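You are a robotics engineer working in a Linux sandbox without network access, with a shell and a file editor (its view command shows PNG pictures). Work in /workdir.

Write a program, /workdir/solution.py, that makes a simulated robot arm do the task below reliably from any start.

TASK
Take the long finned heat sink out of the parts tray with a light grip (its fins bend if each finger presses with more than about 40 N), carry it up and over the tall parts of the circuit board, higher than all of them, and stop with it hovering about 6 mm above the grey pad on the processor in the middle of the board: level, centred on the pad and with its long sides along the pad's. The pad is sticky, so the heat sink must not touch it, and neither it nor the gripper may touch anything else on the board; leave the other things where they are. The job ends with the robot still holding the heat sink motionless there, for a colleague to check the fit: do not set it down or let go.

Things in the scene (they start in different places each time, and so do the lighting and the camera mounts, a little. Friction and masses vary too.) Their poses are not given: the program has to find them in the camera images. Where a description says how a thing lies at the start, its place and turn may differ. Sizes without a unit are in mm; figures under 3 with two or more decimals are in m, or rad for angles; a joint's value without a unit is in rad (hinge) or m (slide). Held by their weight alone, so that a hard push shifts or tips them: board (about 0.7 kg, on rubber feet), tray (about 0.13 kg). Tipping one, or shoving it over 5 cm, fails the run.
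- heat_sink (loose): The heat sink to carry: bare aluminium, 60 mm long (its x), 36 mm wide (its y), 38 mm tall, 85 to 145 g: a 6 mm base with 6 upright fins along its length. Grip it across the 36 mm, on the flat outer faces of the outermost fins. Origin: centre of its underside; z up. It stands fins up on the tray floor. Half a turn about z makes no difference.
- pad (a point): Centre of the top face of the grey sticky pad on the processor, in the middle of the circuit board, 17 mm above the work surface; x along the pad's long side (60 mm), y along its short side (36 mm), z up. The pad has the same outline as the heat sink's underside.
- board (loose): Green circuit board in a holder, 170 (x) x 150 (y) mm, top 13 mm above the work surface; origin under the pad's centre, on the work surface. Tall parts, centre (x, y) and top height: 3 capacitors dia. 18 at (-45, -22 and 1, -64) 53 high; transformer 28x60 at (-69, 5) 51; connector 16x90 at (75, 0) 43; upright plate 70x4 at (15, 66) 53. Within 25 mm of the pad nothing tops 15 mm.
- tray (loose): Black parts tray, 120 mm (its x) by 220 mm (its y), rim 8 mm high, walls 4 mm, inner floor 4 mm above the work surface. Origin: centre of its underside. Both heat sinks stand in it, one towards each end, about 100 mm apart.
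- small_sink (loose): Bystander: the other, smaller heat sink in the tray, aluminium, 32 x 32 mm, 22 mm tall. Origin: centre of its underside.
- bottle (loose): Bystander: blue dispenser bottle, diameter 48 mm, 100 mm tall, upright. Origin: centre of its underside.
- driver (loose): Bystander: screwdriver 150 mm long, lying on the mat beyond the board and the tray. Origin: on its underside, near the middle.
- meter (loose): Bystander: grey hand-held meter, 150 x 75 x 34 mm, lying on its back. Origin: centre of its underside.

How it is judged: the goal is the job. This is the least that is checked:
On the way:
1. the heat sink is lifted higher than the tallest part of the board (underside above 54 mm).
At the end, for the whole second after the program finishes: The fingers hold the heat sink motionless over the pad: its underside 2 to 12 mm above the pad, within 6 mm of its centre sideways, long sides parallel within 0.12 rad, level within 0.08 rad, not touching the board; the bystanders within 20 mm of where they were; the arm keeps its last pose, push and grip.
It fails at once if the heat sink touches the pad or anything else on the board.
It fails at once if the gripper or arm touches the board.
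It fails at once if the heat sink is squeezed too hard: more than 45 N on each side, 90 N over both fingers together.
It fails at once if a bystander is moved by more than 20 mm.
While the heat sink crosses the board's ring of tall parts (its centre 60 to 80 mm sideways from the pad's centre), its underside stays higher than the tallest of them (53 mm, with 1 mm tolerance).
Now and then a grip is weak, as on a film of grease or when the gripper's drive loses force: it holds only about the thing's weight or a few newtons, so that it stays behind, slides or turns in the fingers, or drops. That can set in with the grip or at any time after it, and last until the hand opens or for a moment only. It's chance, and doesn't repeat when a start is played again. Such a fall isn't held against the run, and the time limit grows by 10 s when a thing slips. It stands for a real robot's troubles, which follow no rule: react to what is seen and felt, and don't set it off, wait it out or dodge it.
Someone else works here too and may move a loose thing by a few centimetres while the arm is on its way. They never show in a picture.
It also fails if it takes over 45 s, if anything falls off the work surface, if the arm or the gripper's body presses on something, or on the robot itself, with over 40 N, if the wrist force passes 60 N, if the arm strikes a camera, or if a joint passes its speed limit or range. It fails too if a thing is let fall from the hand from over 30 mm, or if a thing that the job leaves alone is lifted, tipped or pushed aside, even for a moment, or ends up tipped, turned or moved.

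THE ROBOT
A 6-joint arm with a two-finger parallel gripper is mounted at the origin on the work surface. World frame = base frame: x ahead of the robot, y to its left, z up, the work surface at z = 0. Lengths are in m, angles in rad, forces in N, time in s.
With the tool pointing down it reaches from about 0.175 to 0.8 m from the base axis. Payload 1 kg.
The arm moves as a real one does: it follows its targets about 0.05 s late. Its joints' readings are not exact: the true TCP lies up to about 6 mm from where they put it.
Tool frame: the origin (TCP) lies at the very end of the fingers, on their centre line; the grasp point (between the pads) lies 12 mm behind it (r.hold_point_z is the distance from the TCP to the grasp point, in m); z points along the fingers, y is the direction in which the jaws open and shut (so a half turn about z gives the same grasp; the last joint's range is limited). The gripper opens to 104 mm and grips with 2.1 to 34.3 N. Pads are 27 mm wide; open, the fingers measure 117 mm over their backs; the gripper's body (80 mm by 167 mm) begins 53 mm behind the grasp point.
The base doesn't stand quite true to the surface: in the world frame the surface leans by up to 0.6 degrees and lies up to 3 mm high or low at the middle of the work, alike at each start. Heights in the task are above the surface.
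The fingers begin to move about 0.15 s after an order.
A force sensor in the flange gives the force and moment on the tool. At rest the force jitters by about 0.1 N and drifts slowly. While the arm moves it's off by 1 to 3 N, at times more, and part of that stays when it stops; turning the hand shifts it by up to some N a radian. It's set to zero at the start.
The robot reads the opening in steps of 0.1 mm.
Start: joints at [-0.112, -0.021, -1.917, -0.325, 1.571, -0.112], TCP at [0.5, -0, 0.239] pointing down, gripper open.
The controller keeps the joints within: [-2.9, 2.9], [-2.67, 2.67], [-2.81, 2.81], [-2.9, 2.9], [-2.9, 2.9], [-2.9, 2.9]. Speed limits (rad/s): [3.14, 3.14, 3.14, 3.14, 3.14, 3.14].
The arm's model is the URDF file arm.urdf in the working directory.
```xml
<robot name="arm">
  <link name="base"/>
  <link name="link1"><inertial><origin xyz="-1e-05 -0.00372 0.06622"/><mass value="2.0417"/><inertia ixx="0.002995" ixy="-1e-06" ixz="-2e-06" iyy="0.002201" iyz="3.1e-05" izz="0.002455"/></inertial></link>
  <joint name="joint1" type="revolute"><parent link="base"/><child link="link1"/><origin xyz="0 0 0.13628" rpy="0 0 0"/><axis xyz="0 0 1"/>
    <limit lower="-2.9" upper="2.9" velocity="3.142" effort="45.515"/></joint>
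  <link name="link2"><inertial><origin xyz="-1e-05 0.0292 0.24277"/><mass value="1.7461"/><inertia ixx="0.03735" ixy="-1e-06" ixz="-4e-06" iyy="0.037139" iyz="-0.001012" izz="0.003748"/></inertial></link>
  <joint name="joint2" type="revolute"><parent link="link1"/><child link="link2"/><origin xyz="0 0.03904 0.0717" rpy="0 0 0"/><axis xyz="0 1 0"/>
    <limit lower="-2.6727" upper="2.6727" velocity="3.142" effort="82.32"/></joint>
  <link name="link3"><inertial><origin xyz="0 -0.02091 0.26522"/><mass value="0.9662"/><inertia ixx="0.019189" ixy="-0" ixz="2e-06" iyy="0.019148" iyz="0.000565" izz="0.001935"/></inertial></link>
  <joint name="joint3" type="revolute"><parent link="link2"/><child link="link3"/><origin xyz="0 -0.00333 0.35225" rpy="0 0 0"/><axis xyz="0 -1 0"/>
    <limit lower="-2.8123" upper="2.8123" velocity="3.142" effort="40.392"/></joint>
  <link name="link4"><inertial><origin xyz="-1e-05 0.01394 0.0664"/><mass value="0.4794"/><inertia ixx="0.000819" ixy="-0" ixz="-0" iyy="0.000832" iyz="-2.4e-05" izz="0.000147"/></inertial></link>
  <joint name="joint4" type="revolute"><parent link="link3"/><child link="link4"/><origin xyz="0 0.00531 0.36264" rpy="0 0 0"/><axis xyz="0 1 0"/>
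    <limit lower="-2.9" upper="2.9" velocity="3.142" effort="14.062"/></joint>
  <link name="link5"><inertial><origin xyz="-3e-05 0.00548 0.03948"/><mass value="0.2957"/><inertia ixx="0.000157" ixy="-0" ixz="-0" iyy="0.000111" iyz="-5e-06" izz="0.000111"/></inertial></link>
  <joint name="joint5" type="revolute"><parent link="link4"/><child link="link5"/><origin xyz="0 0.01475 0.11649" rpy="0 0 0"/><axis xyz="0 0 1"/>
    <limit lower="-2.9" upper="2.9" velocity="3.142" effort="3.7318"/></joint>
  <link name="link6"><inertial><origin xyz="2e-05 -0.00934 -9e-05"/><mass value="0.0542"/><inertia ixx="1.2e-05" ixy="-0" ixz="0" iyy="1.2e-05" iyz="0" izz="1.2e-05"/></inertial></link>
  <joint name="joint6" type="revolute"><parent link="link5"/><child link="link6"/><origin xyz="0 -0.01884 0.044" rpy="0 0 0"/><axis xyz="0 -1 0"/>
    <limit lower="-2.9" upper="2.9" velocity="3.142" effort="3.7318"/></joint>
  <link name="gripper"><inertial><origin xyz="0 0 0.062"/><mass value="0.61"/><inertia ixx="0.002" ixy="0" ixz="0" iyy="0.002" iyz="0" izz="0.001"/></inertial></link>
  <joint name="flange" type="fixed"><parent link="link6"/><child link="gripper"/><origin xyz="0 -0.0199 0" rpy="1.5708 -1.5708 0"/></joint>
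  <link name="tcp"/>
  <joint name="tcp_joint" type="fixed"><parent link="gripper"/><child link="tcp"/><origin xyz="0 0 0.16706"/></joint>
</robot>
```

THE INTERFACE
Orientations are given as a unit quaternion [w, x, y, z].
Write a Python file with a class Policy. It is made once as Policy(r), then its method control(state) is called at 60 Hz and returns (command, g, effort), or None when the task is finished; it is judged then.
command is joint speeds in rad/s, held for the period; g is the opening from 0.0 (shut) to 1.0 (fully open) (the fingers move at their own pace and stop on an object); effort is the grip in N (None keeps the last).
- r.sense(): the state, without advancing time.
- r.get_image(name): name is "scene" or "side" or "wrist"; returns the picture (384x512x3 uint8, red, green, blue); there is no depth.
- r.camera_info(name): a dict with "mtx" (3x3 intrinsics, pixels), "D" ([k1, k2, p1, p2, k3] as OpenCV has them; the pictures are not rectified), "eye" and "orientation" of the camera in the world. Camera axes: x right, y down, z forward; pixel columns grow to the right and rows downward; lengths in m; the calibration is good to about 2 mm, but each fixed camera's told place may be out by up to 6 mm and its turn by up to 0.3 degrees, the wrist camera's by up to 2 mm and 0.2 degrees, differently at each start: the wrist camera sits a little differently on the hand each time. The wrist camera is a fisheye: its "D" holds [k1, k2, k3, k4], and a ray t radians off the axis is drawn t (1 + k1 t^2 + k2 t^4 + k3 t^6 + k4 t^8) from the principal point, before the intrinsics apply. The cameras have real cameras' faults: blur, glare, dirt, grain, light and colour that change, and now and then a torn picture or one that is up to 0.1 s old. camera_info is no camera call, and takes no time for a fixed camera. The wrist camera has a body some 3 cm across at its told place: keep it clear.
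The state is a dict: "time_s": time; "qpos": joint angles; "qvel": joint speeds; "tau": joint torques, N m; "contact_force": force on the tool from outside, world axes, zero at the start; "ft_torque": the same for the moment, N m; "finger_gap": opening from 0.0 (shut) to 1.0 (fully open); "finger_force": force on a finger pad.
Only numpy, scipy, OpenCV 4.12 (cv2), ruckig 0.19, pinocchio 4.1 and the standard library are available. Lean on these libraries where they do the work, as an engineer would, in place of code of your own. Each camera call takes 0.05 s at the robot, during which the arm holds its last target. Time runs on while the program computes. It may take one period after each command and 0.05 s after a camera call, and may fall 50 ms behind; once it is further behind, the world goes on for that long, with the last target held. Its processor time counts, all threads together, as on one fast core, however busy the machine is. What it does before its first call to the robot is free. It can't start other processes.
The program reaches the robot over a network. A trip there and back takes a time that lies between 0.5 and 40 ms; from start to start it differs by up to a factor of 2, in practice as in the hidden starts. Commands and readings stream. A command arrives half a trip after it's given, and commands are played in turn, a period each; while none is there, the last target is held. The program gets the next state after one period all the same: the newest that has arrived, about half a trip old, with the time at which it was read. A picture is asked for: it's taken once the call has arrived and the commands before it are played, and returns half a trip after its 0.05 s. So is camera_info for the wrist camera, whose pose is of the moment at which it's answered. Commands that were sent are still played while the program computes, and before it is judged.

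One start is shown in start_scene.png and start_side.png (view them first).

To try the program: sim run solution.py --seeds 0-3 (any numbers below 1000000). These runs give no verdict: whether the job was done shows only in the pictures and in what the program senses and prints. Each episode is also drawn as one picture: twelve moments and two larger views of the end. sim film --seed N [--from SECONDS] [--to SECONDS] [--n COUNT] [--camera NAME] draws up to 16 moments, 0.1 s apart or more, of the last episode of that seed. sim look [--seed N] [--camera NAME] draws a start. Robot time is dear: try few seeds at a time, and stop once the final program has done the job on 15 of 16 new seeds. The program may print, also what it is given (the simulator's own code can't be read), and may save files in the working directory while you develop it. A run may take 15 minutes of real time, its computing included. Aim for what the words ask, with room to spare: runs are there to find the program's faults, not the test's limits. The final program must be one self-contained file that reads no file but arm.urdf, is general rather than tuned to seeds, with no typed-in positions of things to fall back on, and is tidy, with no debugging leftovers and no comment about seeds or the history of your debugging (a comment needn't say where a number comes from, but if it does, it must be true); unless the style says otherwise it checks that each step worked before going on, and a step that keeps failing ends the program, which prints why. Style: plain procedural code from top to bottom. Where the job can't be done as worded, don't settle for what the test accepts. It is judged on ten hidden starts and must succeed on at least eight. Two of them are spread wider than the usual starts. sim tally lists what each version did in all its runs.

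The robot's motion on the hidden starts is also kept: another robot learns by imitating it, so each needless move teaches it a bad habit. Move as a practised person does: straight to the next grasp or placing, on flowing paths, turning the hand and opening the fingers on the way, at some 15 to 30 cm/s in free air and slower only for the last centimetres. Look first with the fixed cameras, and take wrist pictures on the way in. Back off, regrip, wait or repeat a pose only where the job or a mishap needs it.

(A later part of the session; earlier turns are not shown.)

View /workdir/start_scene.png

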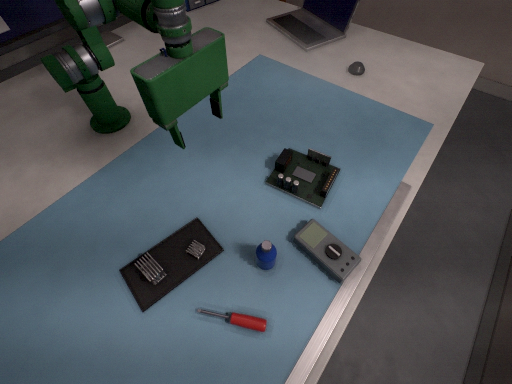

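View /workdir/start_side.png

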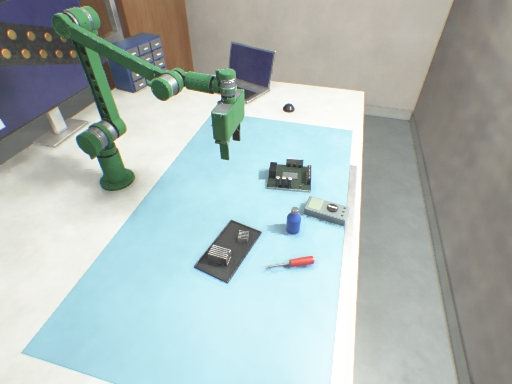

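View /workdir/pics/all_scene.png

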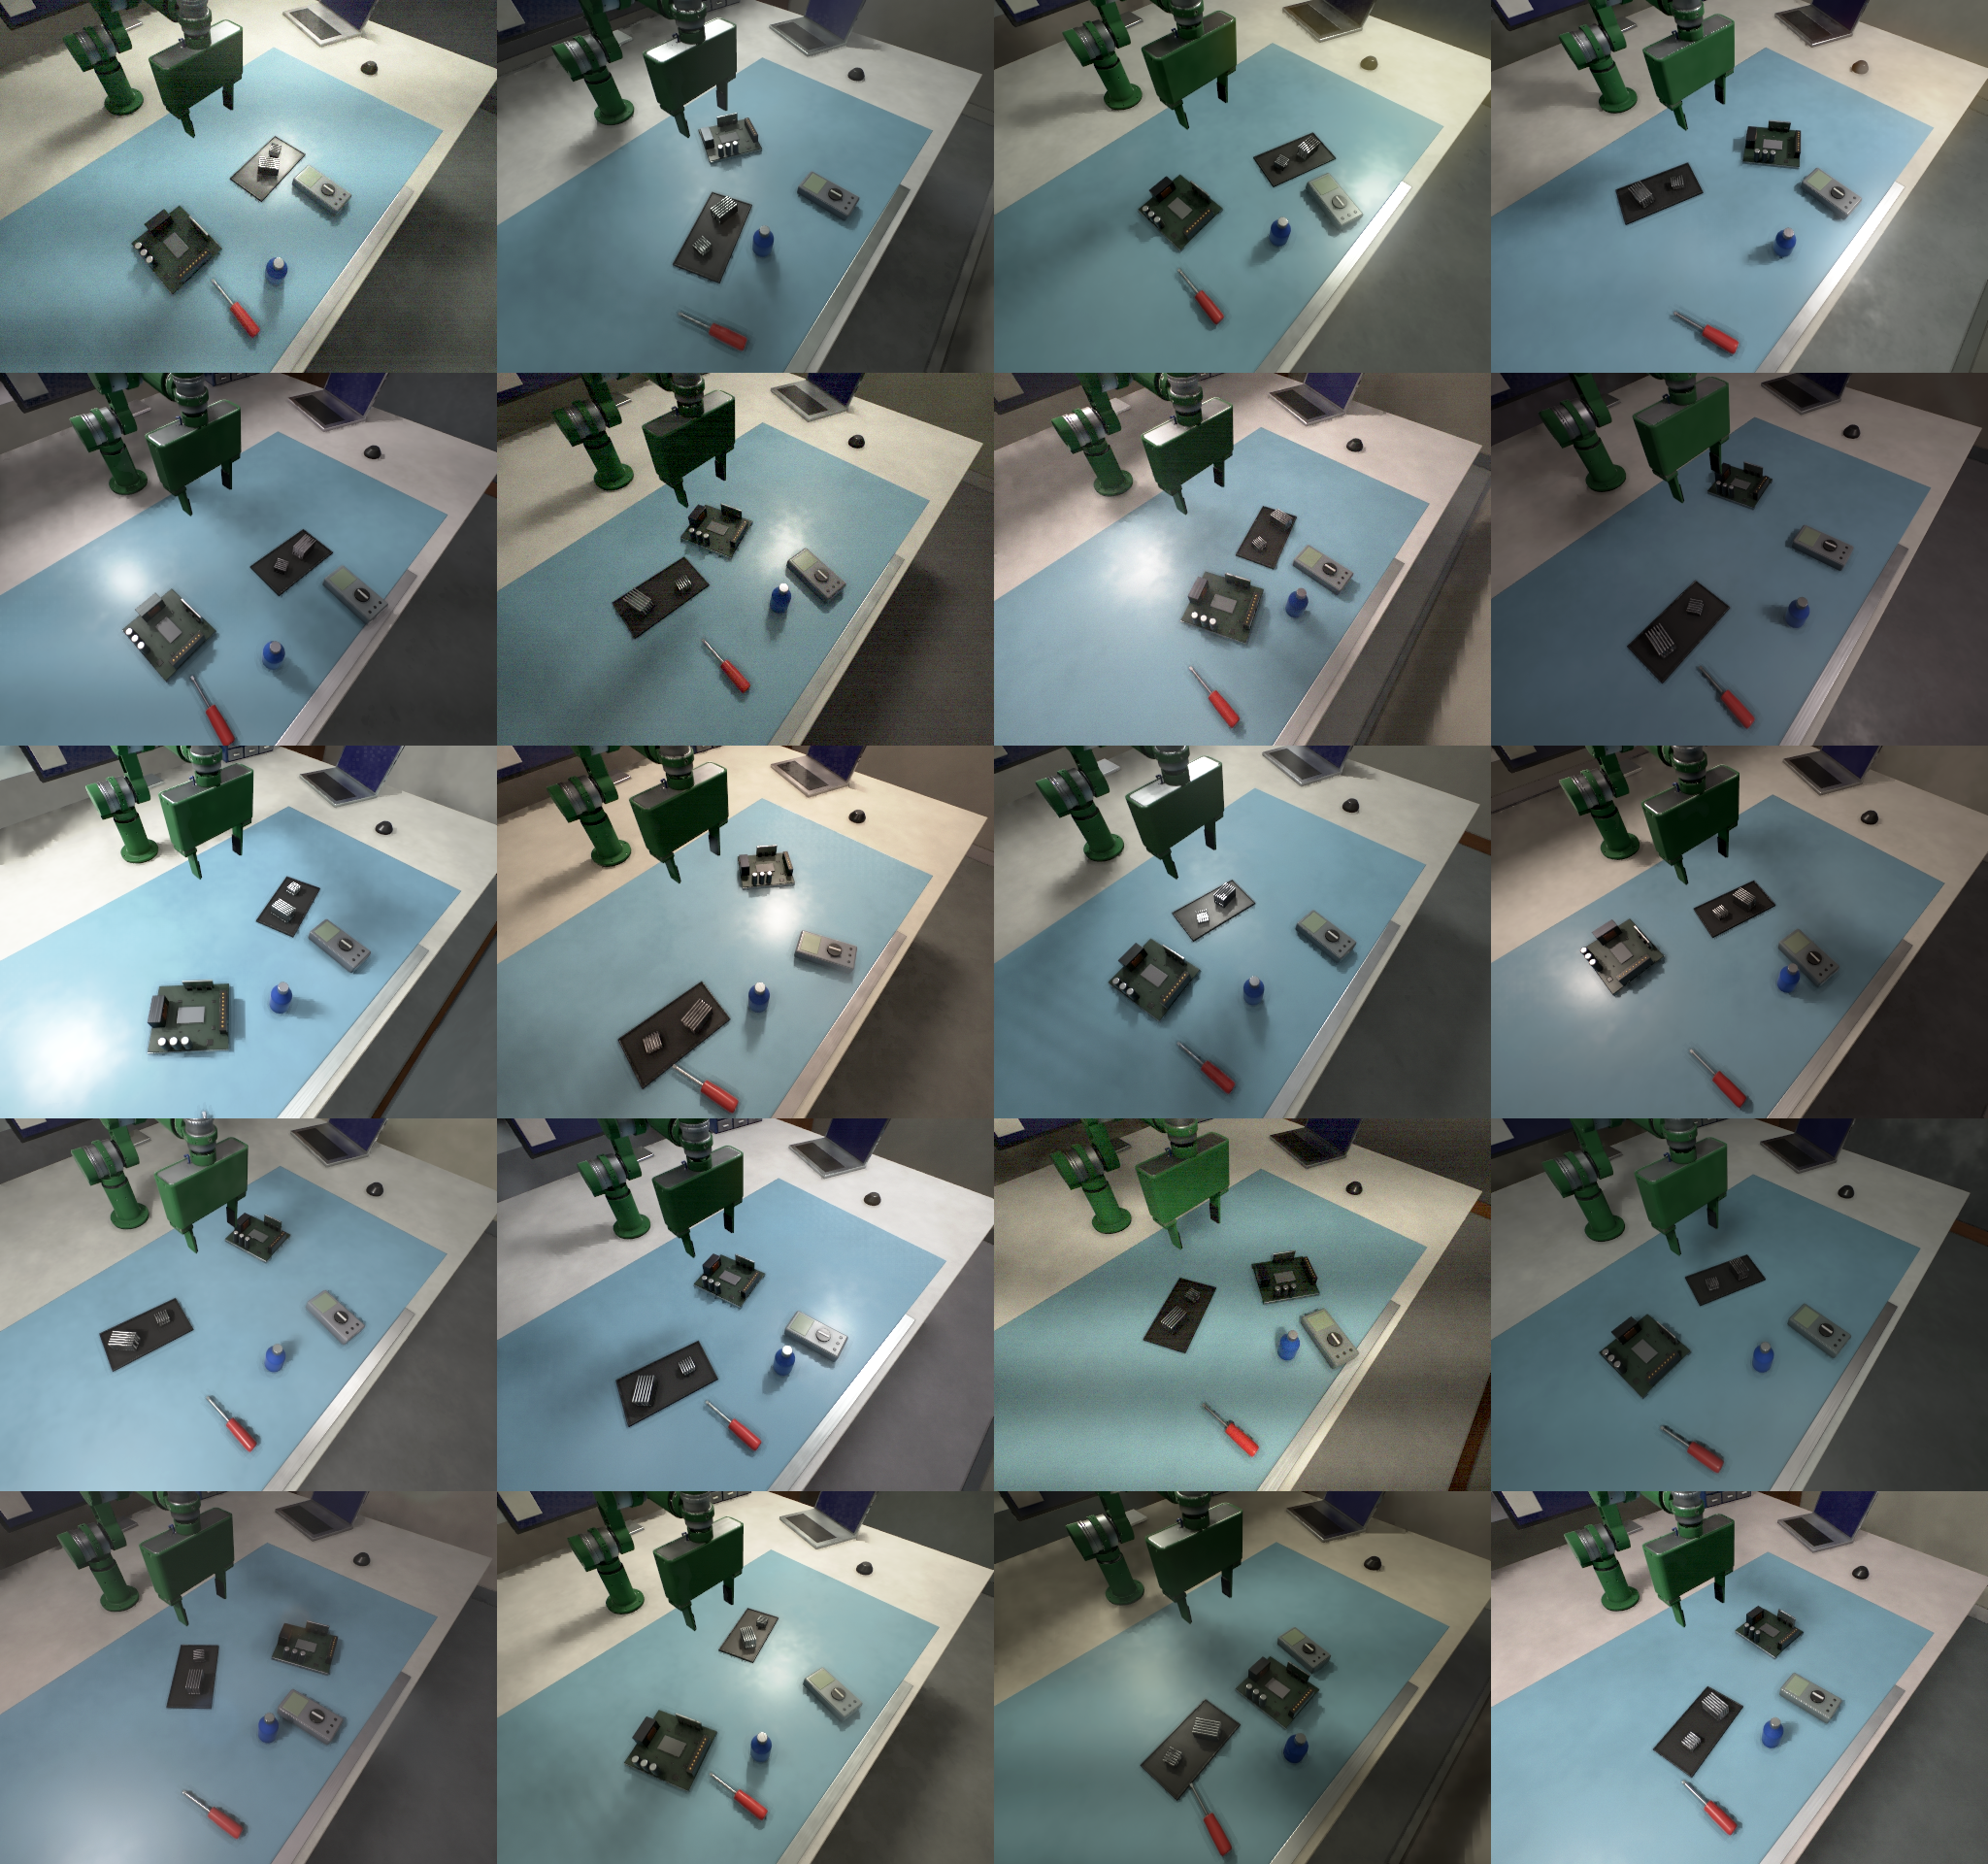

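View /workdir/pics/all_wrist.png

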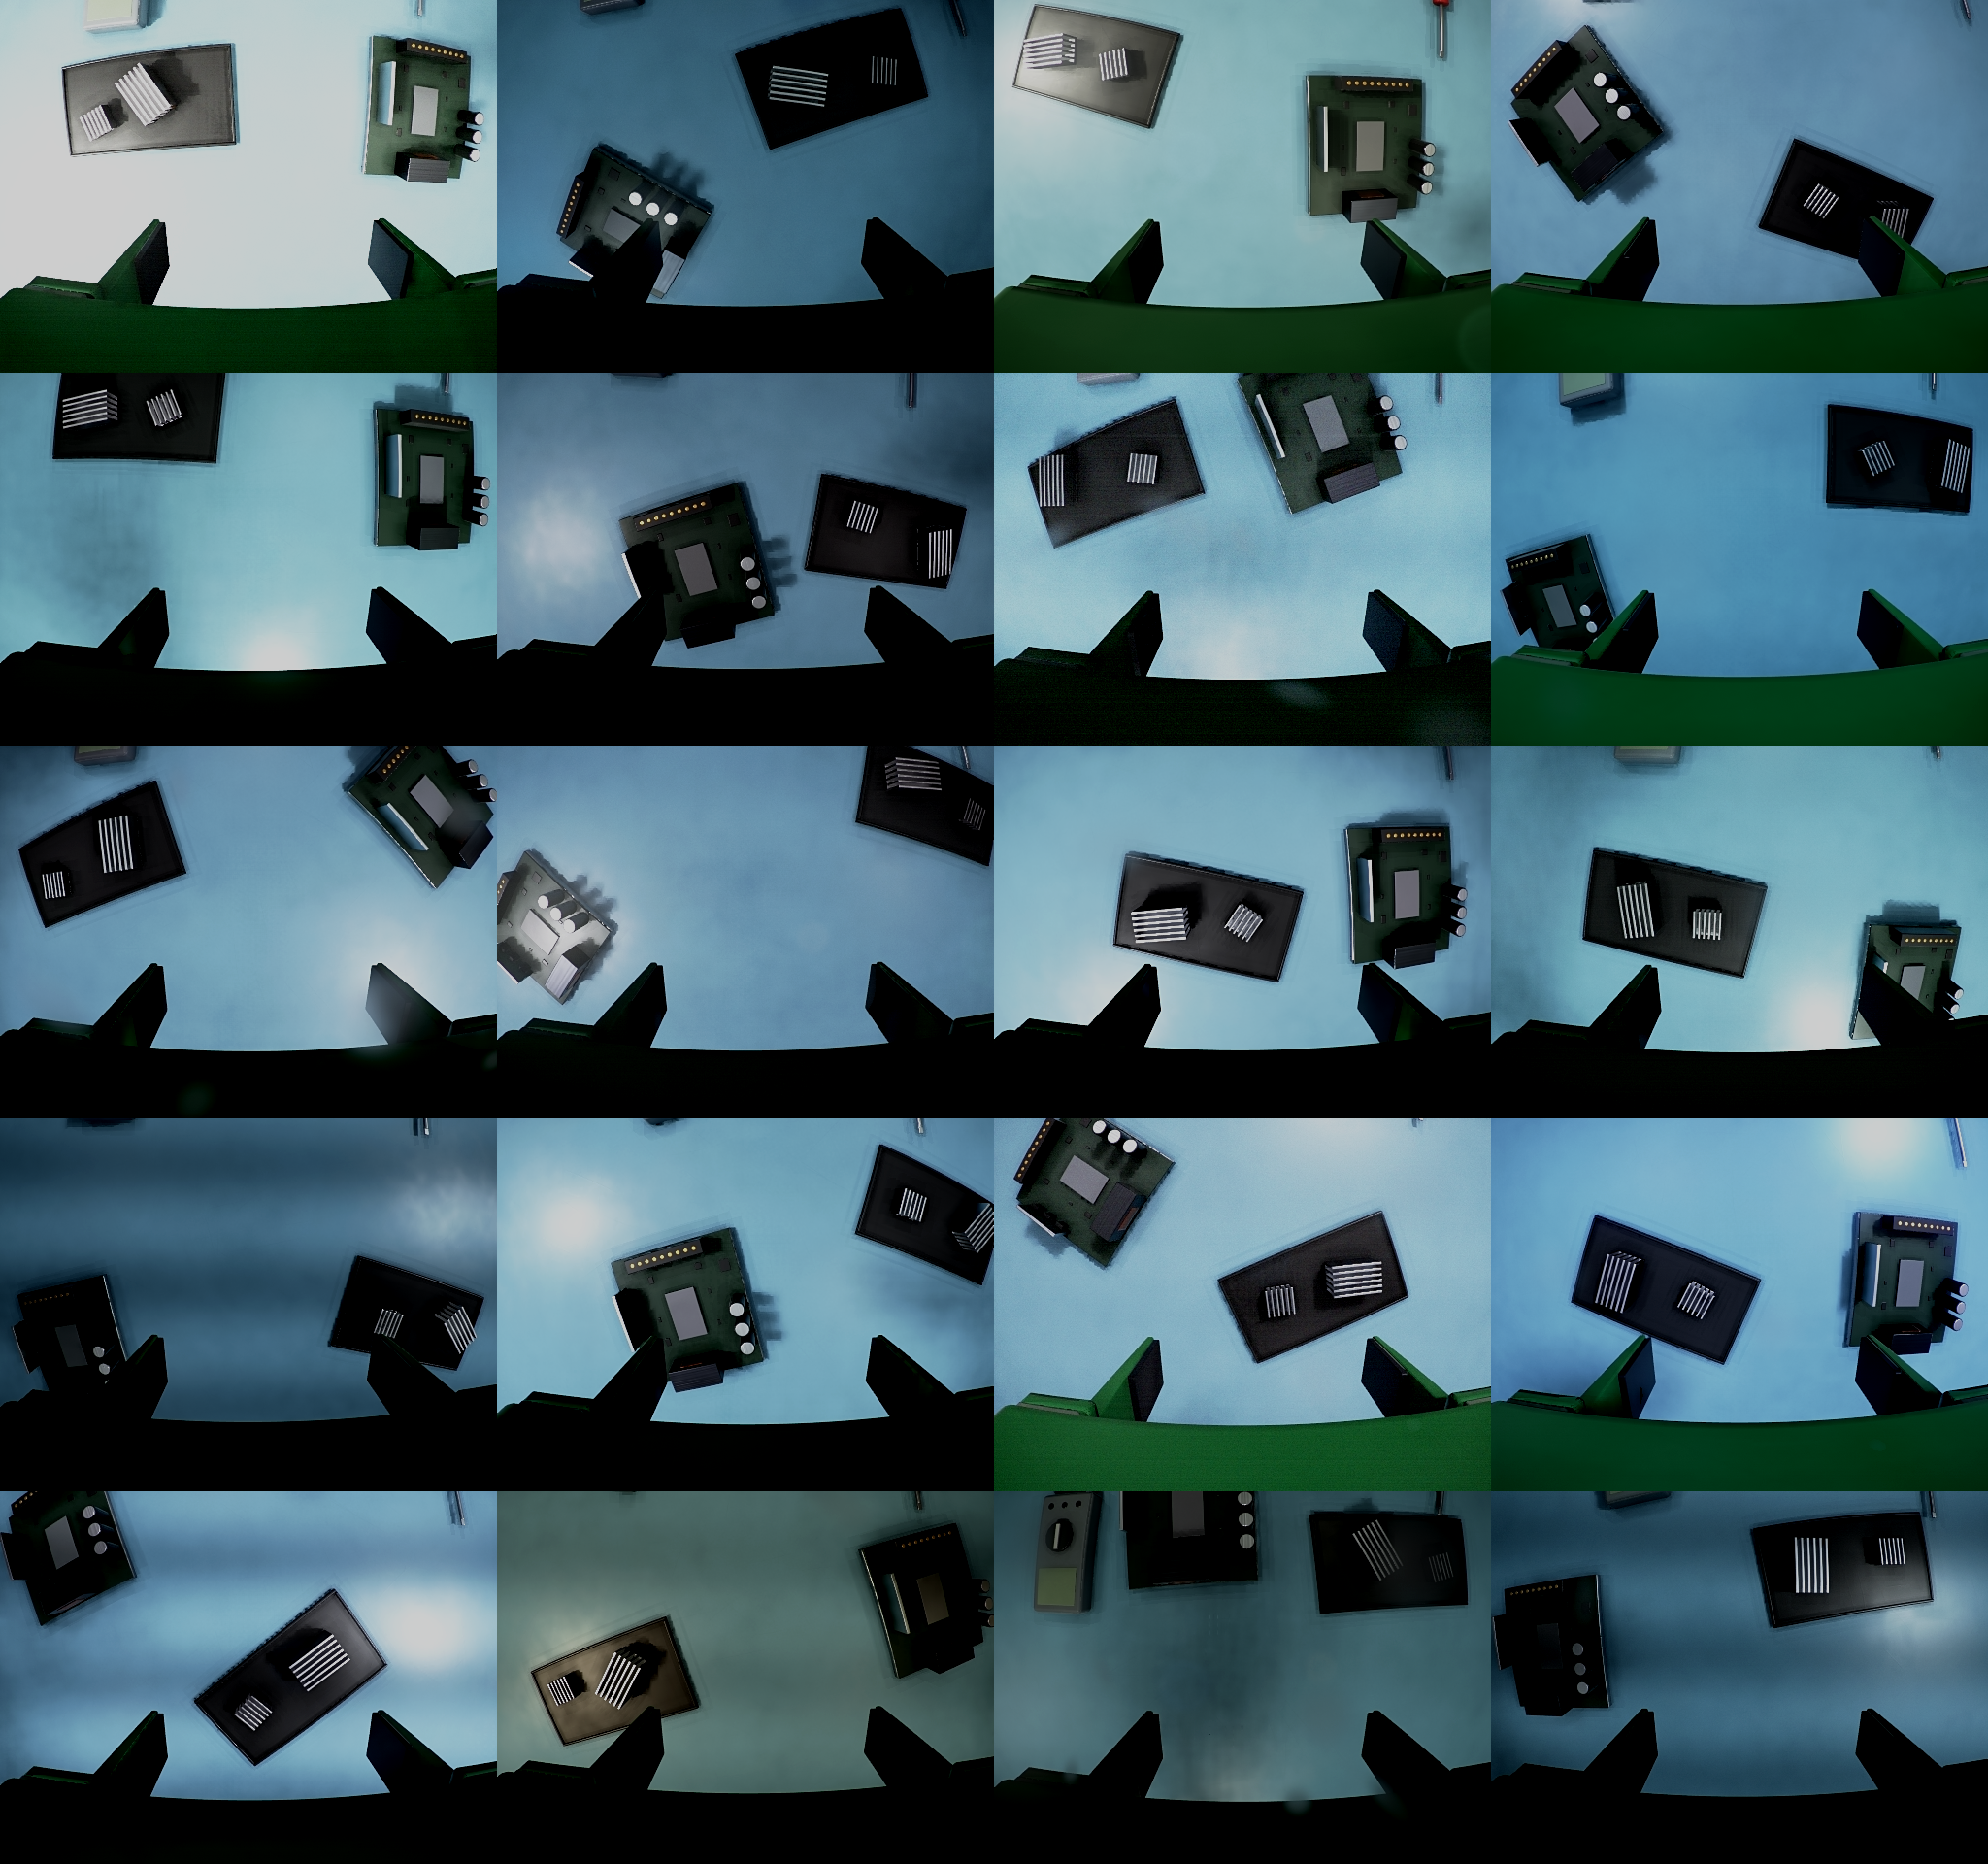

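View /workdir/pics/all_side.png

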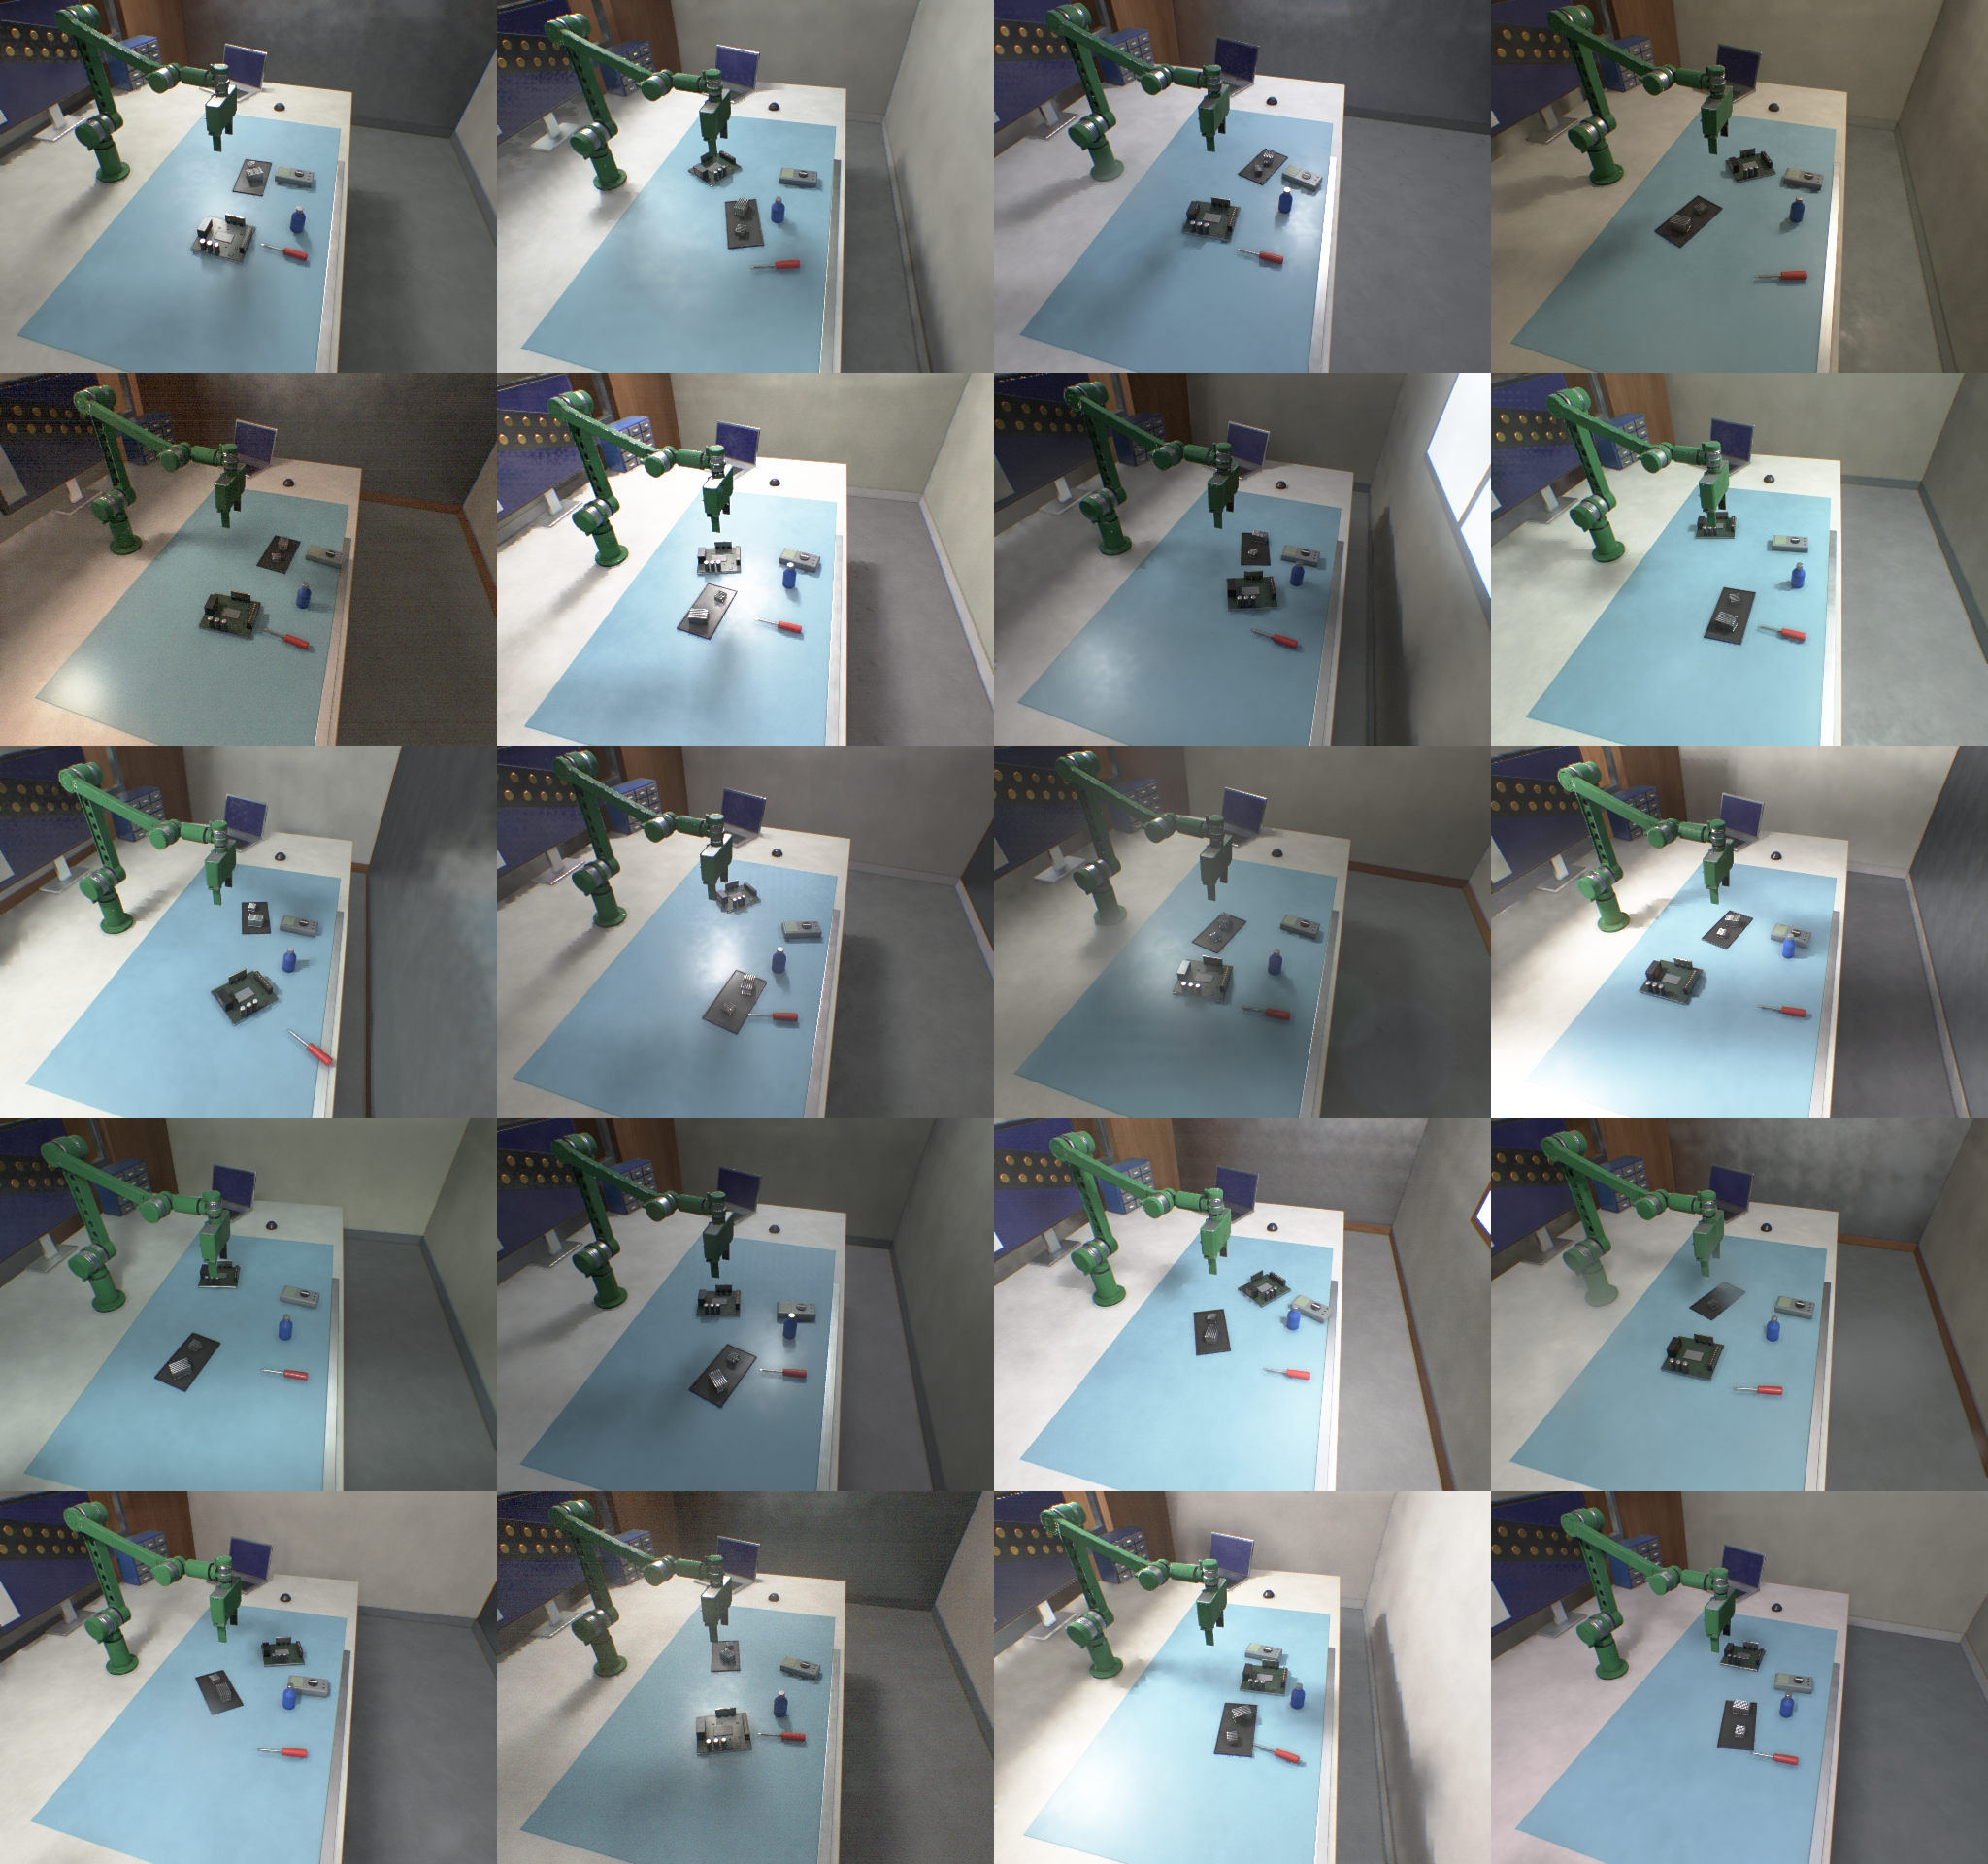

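```bash
cd /workdir; cat > dev/v0.py <<'E'
import numpy as np, cv2, pickle, time
from collections import namedtuple
from scipy.spatial.transform import Rotation
cv2.setNumThreads(1)
View=namedtuple('View','rgb K D pose')
def mk(img,info):
    T=np.eye(4); T[:3,:3]=Rotation.from_quat(info['orientation'],scalar_first=True).as_matrix(); T[:3,3]=info['eye']
    return View(img,info['mtx'],info['D'],T)
def project(v,P):
    c=(P-v.pose[:3,3])@v.pose[:3,:3]
    x,y,z=c[...,0],c[...,1],np.maximum(c[...,2],1e-3)
    r=np.hypot(x,y)+1e-9
    if len(v.D)==4:
        t=np.arctan2(r,z); s=t*np.polyval([*v.D[::-1],1],t*t)/r; a,b=x*s,y*s
    else:
        k1,k2,p1,p2,k3=v.D; x=x/z;y=y/z; q=np.minimum(x*x+y*y,2); s=1+q*(k1+q*(k2+q*k3))
        a=x*s+2*p1*x*y+p2*(q+2*x*x); b=y*s+p1*(q+2*y*y)+2*p2*x*y
    return np.stack([a*v.K[0,0]+v.K[0,2],b*v.K[1,1]+v.K[1,2]],-1)
def pose(x,y,z,yaw):
    T=np.eye(4); c,s=np.cos(yaw),np.sin(yaw); T[:2,:2]=[[c,-s],[s,c]]; T[:3,3]=x,y,z; return T
def rect(v,T,hx,hy,step,img=None):
    X,Y=np.meshgrid(np.arange(-hx,hx+step/2,step),np.arange(-hy,hy+step/2,step))
    P=np.stack([X,Y,0*X],-1)@T[:3,:3].T+T[:3,3]
    return cv2.remap(v.rgb if img is None else img,project(v,P).astype('f'),None,cv2.INTER_CUBIC if img is None else cv2.INTER_LINEAR,borderMode=cv2.BORDER_REPLICATE)
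def rectangle(cx,cy,lx,ly,z,sp):
    o=[]
    for n,l,w in (((1,0),ly,lx),((-1,0),ly,lx),((0,1),lx,ly),((0,-1),lx,ly)):
        k=max(1,round(l/sp))
        for t in ((np.arange(k)+.5)/k-.5)*l: o.append([cx+n[0]*w/2-n[1]*t,cy+n[1]*w/2+n[0]*t,z,*n])
    return np.array(o)
def circle(cx,cy,d,z,k):
    a=np.arange(k)*2*np.pi/k; return np.c_[cx+d/2*np.cos(a),cy+d/2*np.sin(a),z+0*a,np.cos(a),np.sin(a)]
def flip(m): return m*[1,1,1,-1,-1]
MM=[1e-3]*3+[1,1]
TRAY=rectangle(0,0,120,220,6,10)*MM
BOARD=np.vstack([rectangle(0,0,170,150,13,12),flip(rectangle(0,0,60,36,17,9))]+[flip(circle(x,-64,18,53,8)) for x in(-45,-22,1)])*MM
def search(views,model,c,hx,hy,step,yaws):
    R=int(np.hypot(model[:,0],model[:,1]).max()/step)+2
    nx,ny=int(hx/step),int(hy/step)
    maps={}
    for z in np.unique(model[:,2]):
        G=0
        for v in views:
            g=np.sqrt(v.rgb.astype('f').mean(2)+4)
            im=cv2.GaussianBlur(rect(v,pose(*c,z,0),(nx+R)*step,(ny+R)*step,step,g),(0,0),.8)
            gr=np.stack([cv2.Sobel(im,-1,1,0),cv2.Sobel(im,-1,0,1)])/8
            G=G+gr/np.sqrt((gr**2).sum(0)+.4**2)
        maps[z]=[(G[0]*np.cos(a)+G[1]*np.sin(a)).astype('f') for a in np.arange(16)*np.pi/8]
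    best=(-9,)
    for yaw in yaws:
        Rz=pose(0,0,0,yaw)[:2,:2]; p=np.rint(model[:,:2]@Rz.T/step).astype(int)+R
        b=np.rint((np.arctan2(model[:,4],model[:,3])+yaw)*8/np.pi).astype(int)%16
        S=np.zeros((2*ny+1,2*nx+1),'f')
        for (i,j),k,z in zip(p,b,model[:,2]): S+=maps[z][k][j:j+2*ny+1,i:i+2*nx+1]
        _,m,_,(i,j)=cv2.minMaxLoc(S)
        best=max(best,(m/len(model)/len(views),c[0]+(i-nx)*step,c[1]+(j-ny)*step,yaw))
    return best
def load(s):
    d=pickle.load(open('/workdir/data/start_%d.pkl'%s,'rb')); return [mk(*d[n]) for n in('scene','side','wrist')]
def gam(i): return (255*(i/255.)**.5).astype('u1')[...,::-1]
if __name__=='__main__':
    rows=[];res={};rb=[]
    for s in range(20):
        V=load(s); t=time.process_time()
        a=search(V,TRAY,(.5,0),.3,.45,.005,np.radians(np.arange(0,180,4)))
        b=search(V,BOARD,(.5,0),.3,.45,.005,np.radians(np.arange(-180,180,5)))
        print(s,np.round(a,3),np.round(b,3),time.process_time()-t); res[s]=a,b
        rows.append(np.hstack([gam(rect(v,pose(a[1],a[2],.042,a[3]),.07,.12,.001)) for v in V]))
        rb.append(gam(rect(V[2],pose(b[1],b[2],.017,b[3]),.11,.1,.0006)))
    pickle.dump(res,open('data/coarse.pkl','wb'))
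    cv2.imwrite('pics/a.png',np.vstack([np.hstack(rows[i:i+4]) for i in range(0,20,4)]))
    cv2.imwrite('pics/b.png',np.vstack([np.hstack(rb[i:i+5]) for i in range(0,20,5)]))
E
python3 dev/v0.py
```

View /workdir/pics/a.png

View /workdir/pics/b.png

```text
0 [0.748 0.565 0.135 0.07 ] [ 0.667  0.565 -0.21  -0.087] 0.2587232589999999
1 [ 0.885  0.605 -0.11   0.349] [0.508 0.41  0.155 1.047] 0.23454571599999996
2 [0.847 0.63  0.205 2.793] [ 0.765  0.52  -0.145  0.087] 0.19285282799999992
3 [ 0.898  0.435 -0.14   2.793] [0.732 0.56  0.205 0.611] 0.25023355700000005
4 [0.83  0.645 0.15  3.072] [ 0.683  0.57  -0.225  0.   ] 0.23965527200000003
5 [ 0.87   0.495 -0.18   3.002] [0.64  0.455 0.07  0.262] 0.23340828199999963
6 [0.89  0.57  0.175 0.279] [ 0.743  0.63  -0.085  0.349] 0.18845917000000023
7 [ 0.961  0.59  -0.205  0.   ] [0.655 0.395 0.26  0.262] 0.19140660100000018
8 [0.874 0.56  0.2   0.279] [ 0.669  0.64  -0.225  0.873] 0.18864126300000006
9 [ 0.812  0.635 -0.24   3.002] [0.501 0.46  0.295 0.873] 0.19718598399999987
10 [0.755 0.485 0.06  2.932] [ 0.62   0.52  -0.195  0.087] 0.194721425
11 [0.936 0.485 0.095 2.932] [ 0.621  0.39  -0.23   0.   ] 0.18893756399999972
12 [ 0.815  0.445 -0.22   2.932] [0.529 0.41  0.25  0.175] 0.18670737299999995
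13 [ 0.866  0.58  -0.245  2.862] [0.705 0.455 0.08  0.262] 0.1982054299999998
14 [ 0.948  0.485 -0.09   0.419] [0.681 0.625 0.2   0.96 ] 0.18984002899999997
15 [0.885 0.48  0.105 2.723] [ 0.702  0.495 -0.21   0.   ] 0.19286896900000006
16 [ 0.902  0.46  -0.05   0.698] [0.733 0.645 0.245 0.349] 0.18912847300000024
17 [0.707 0.45  0.185 0.279] [ 0.614  0.57  -0.23   0.349] 0.1928480300000004
18 [ 0.904  0.62  -0.18   0.14 ] [0.646 0.665 0.075 0.   ] 0.19422657600000015
19 [ 0.894  0.605 -0.125  0.209] [0.742 0.505 0.255 0.087] 0.20131283399999944
```

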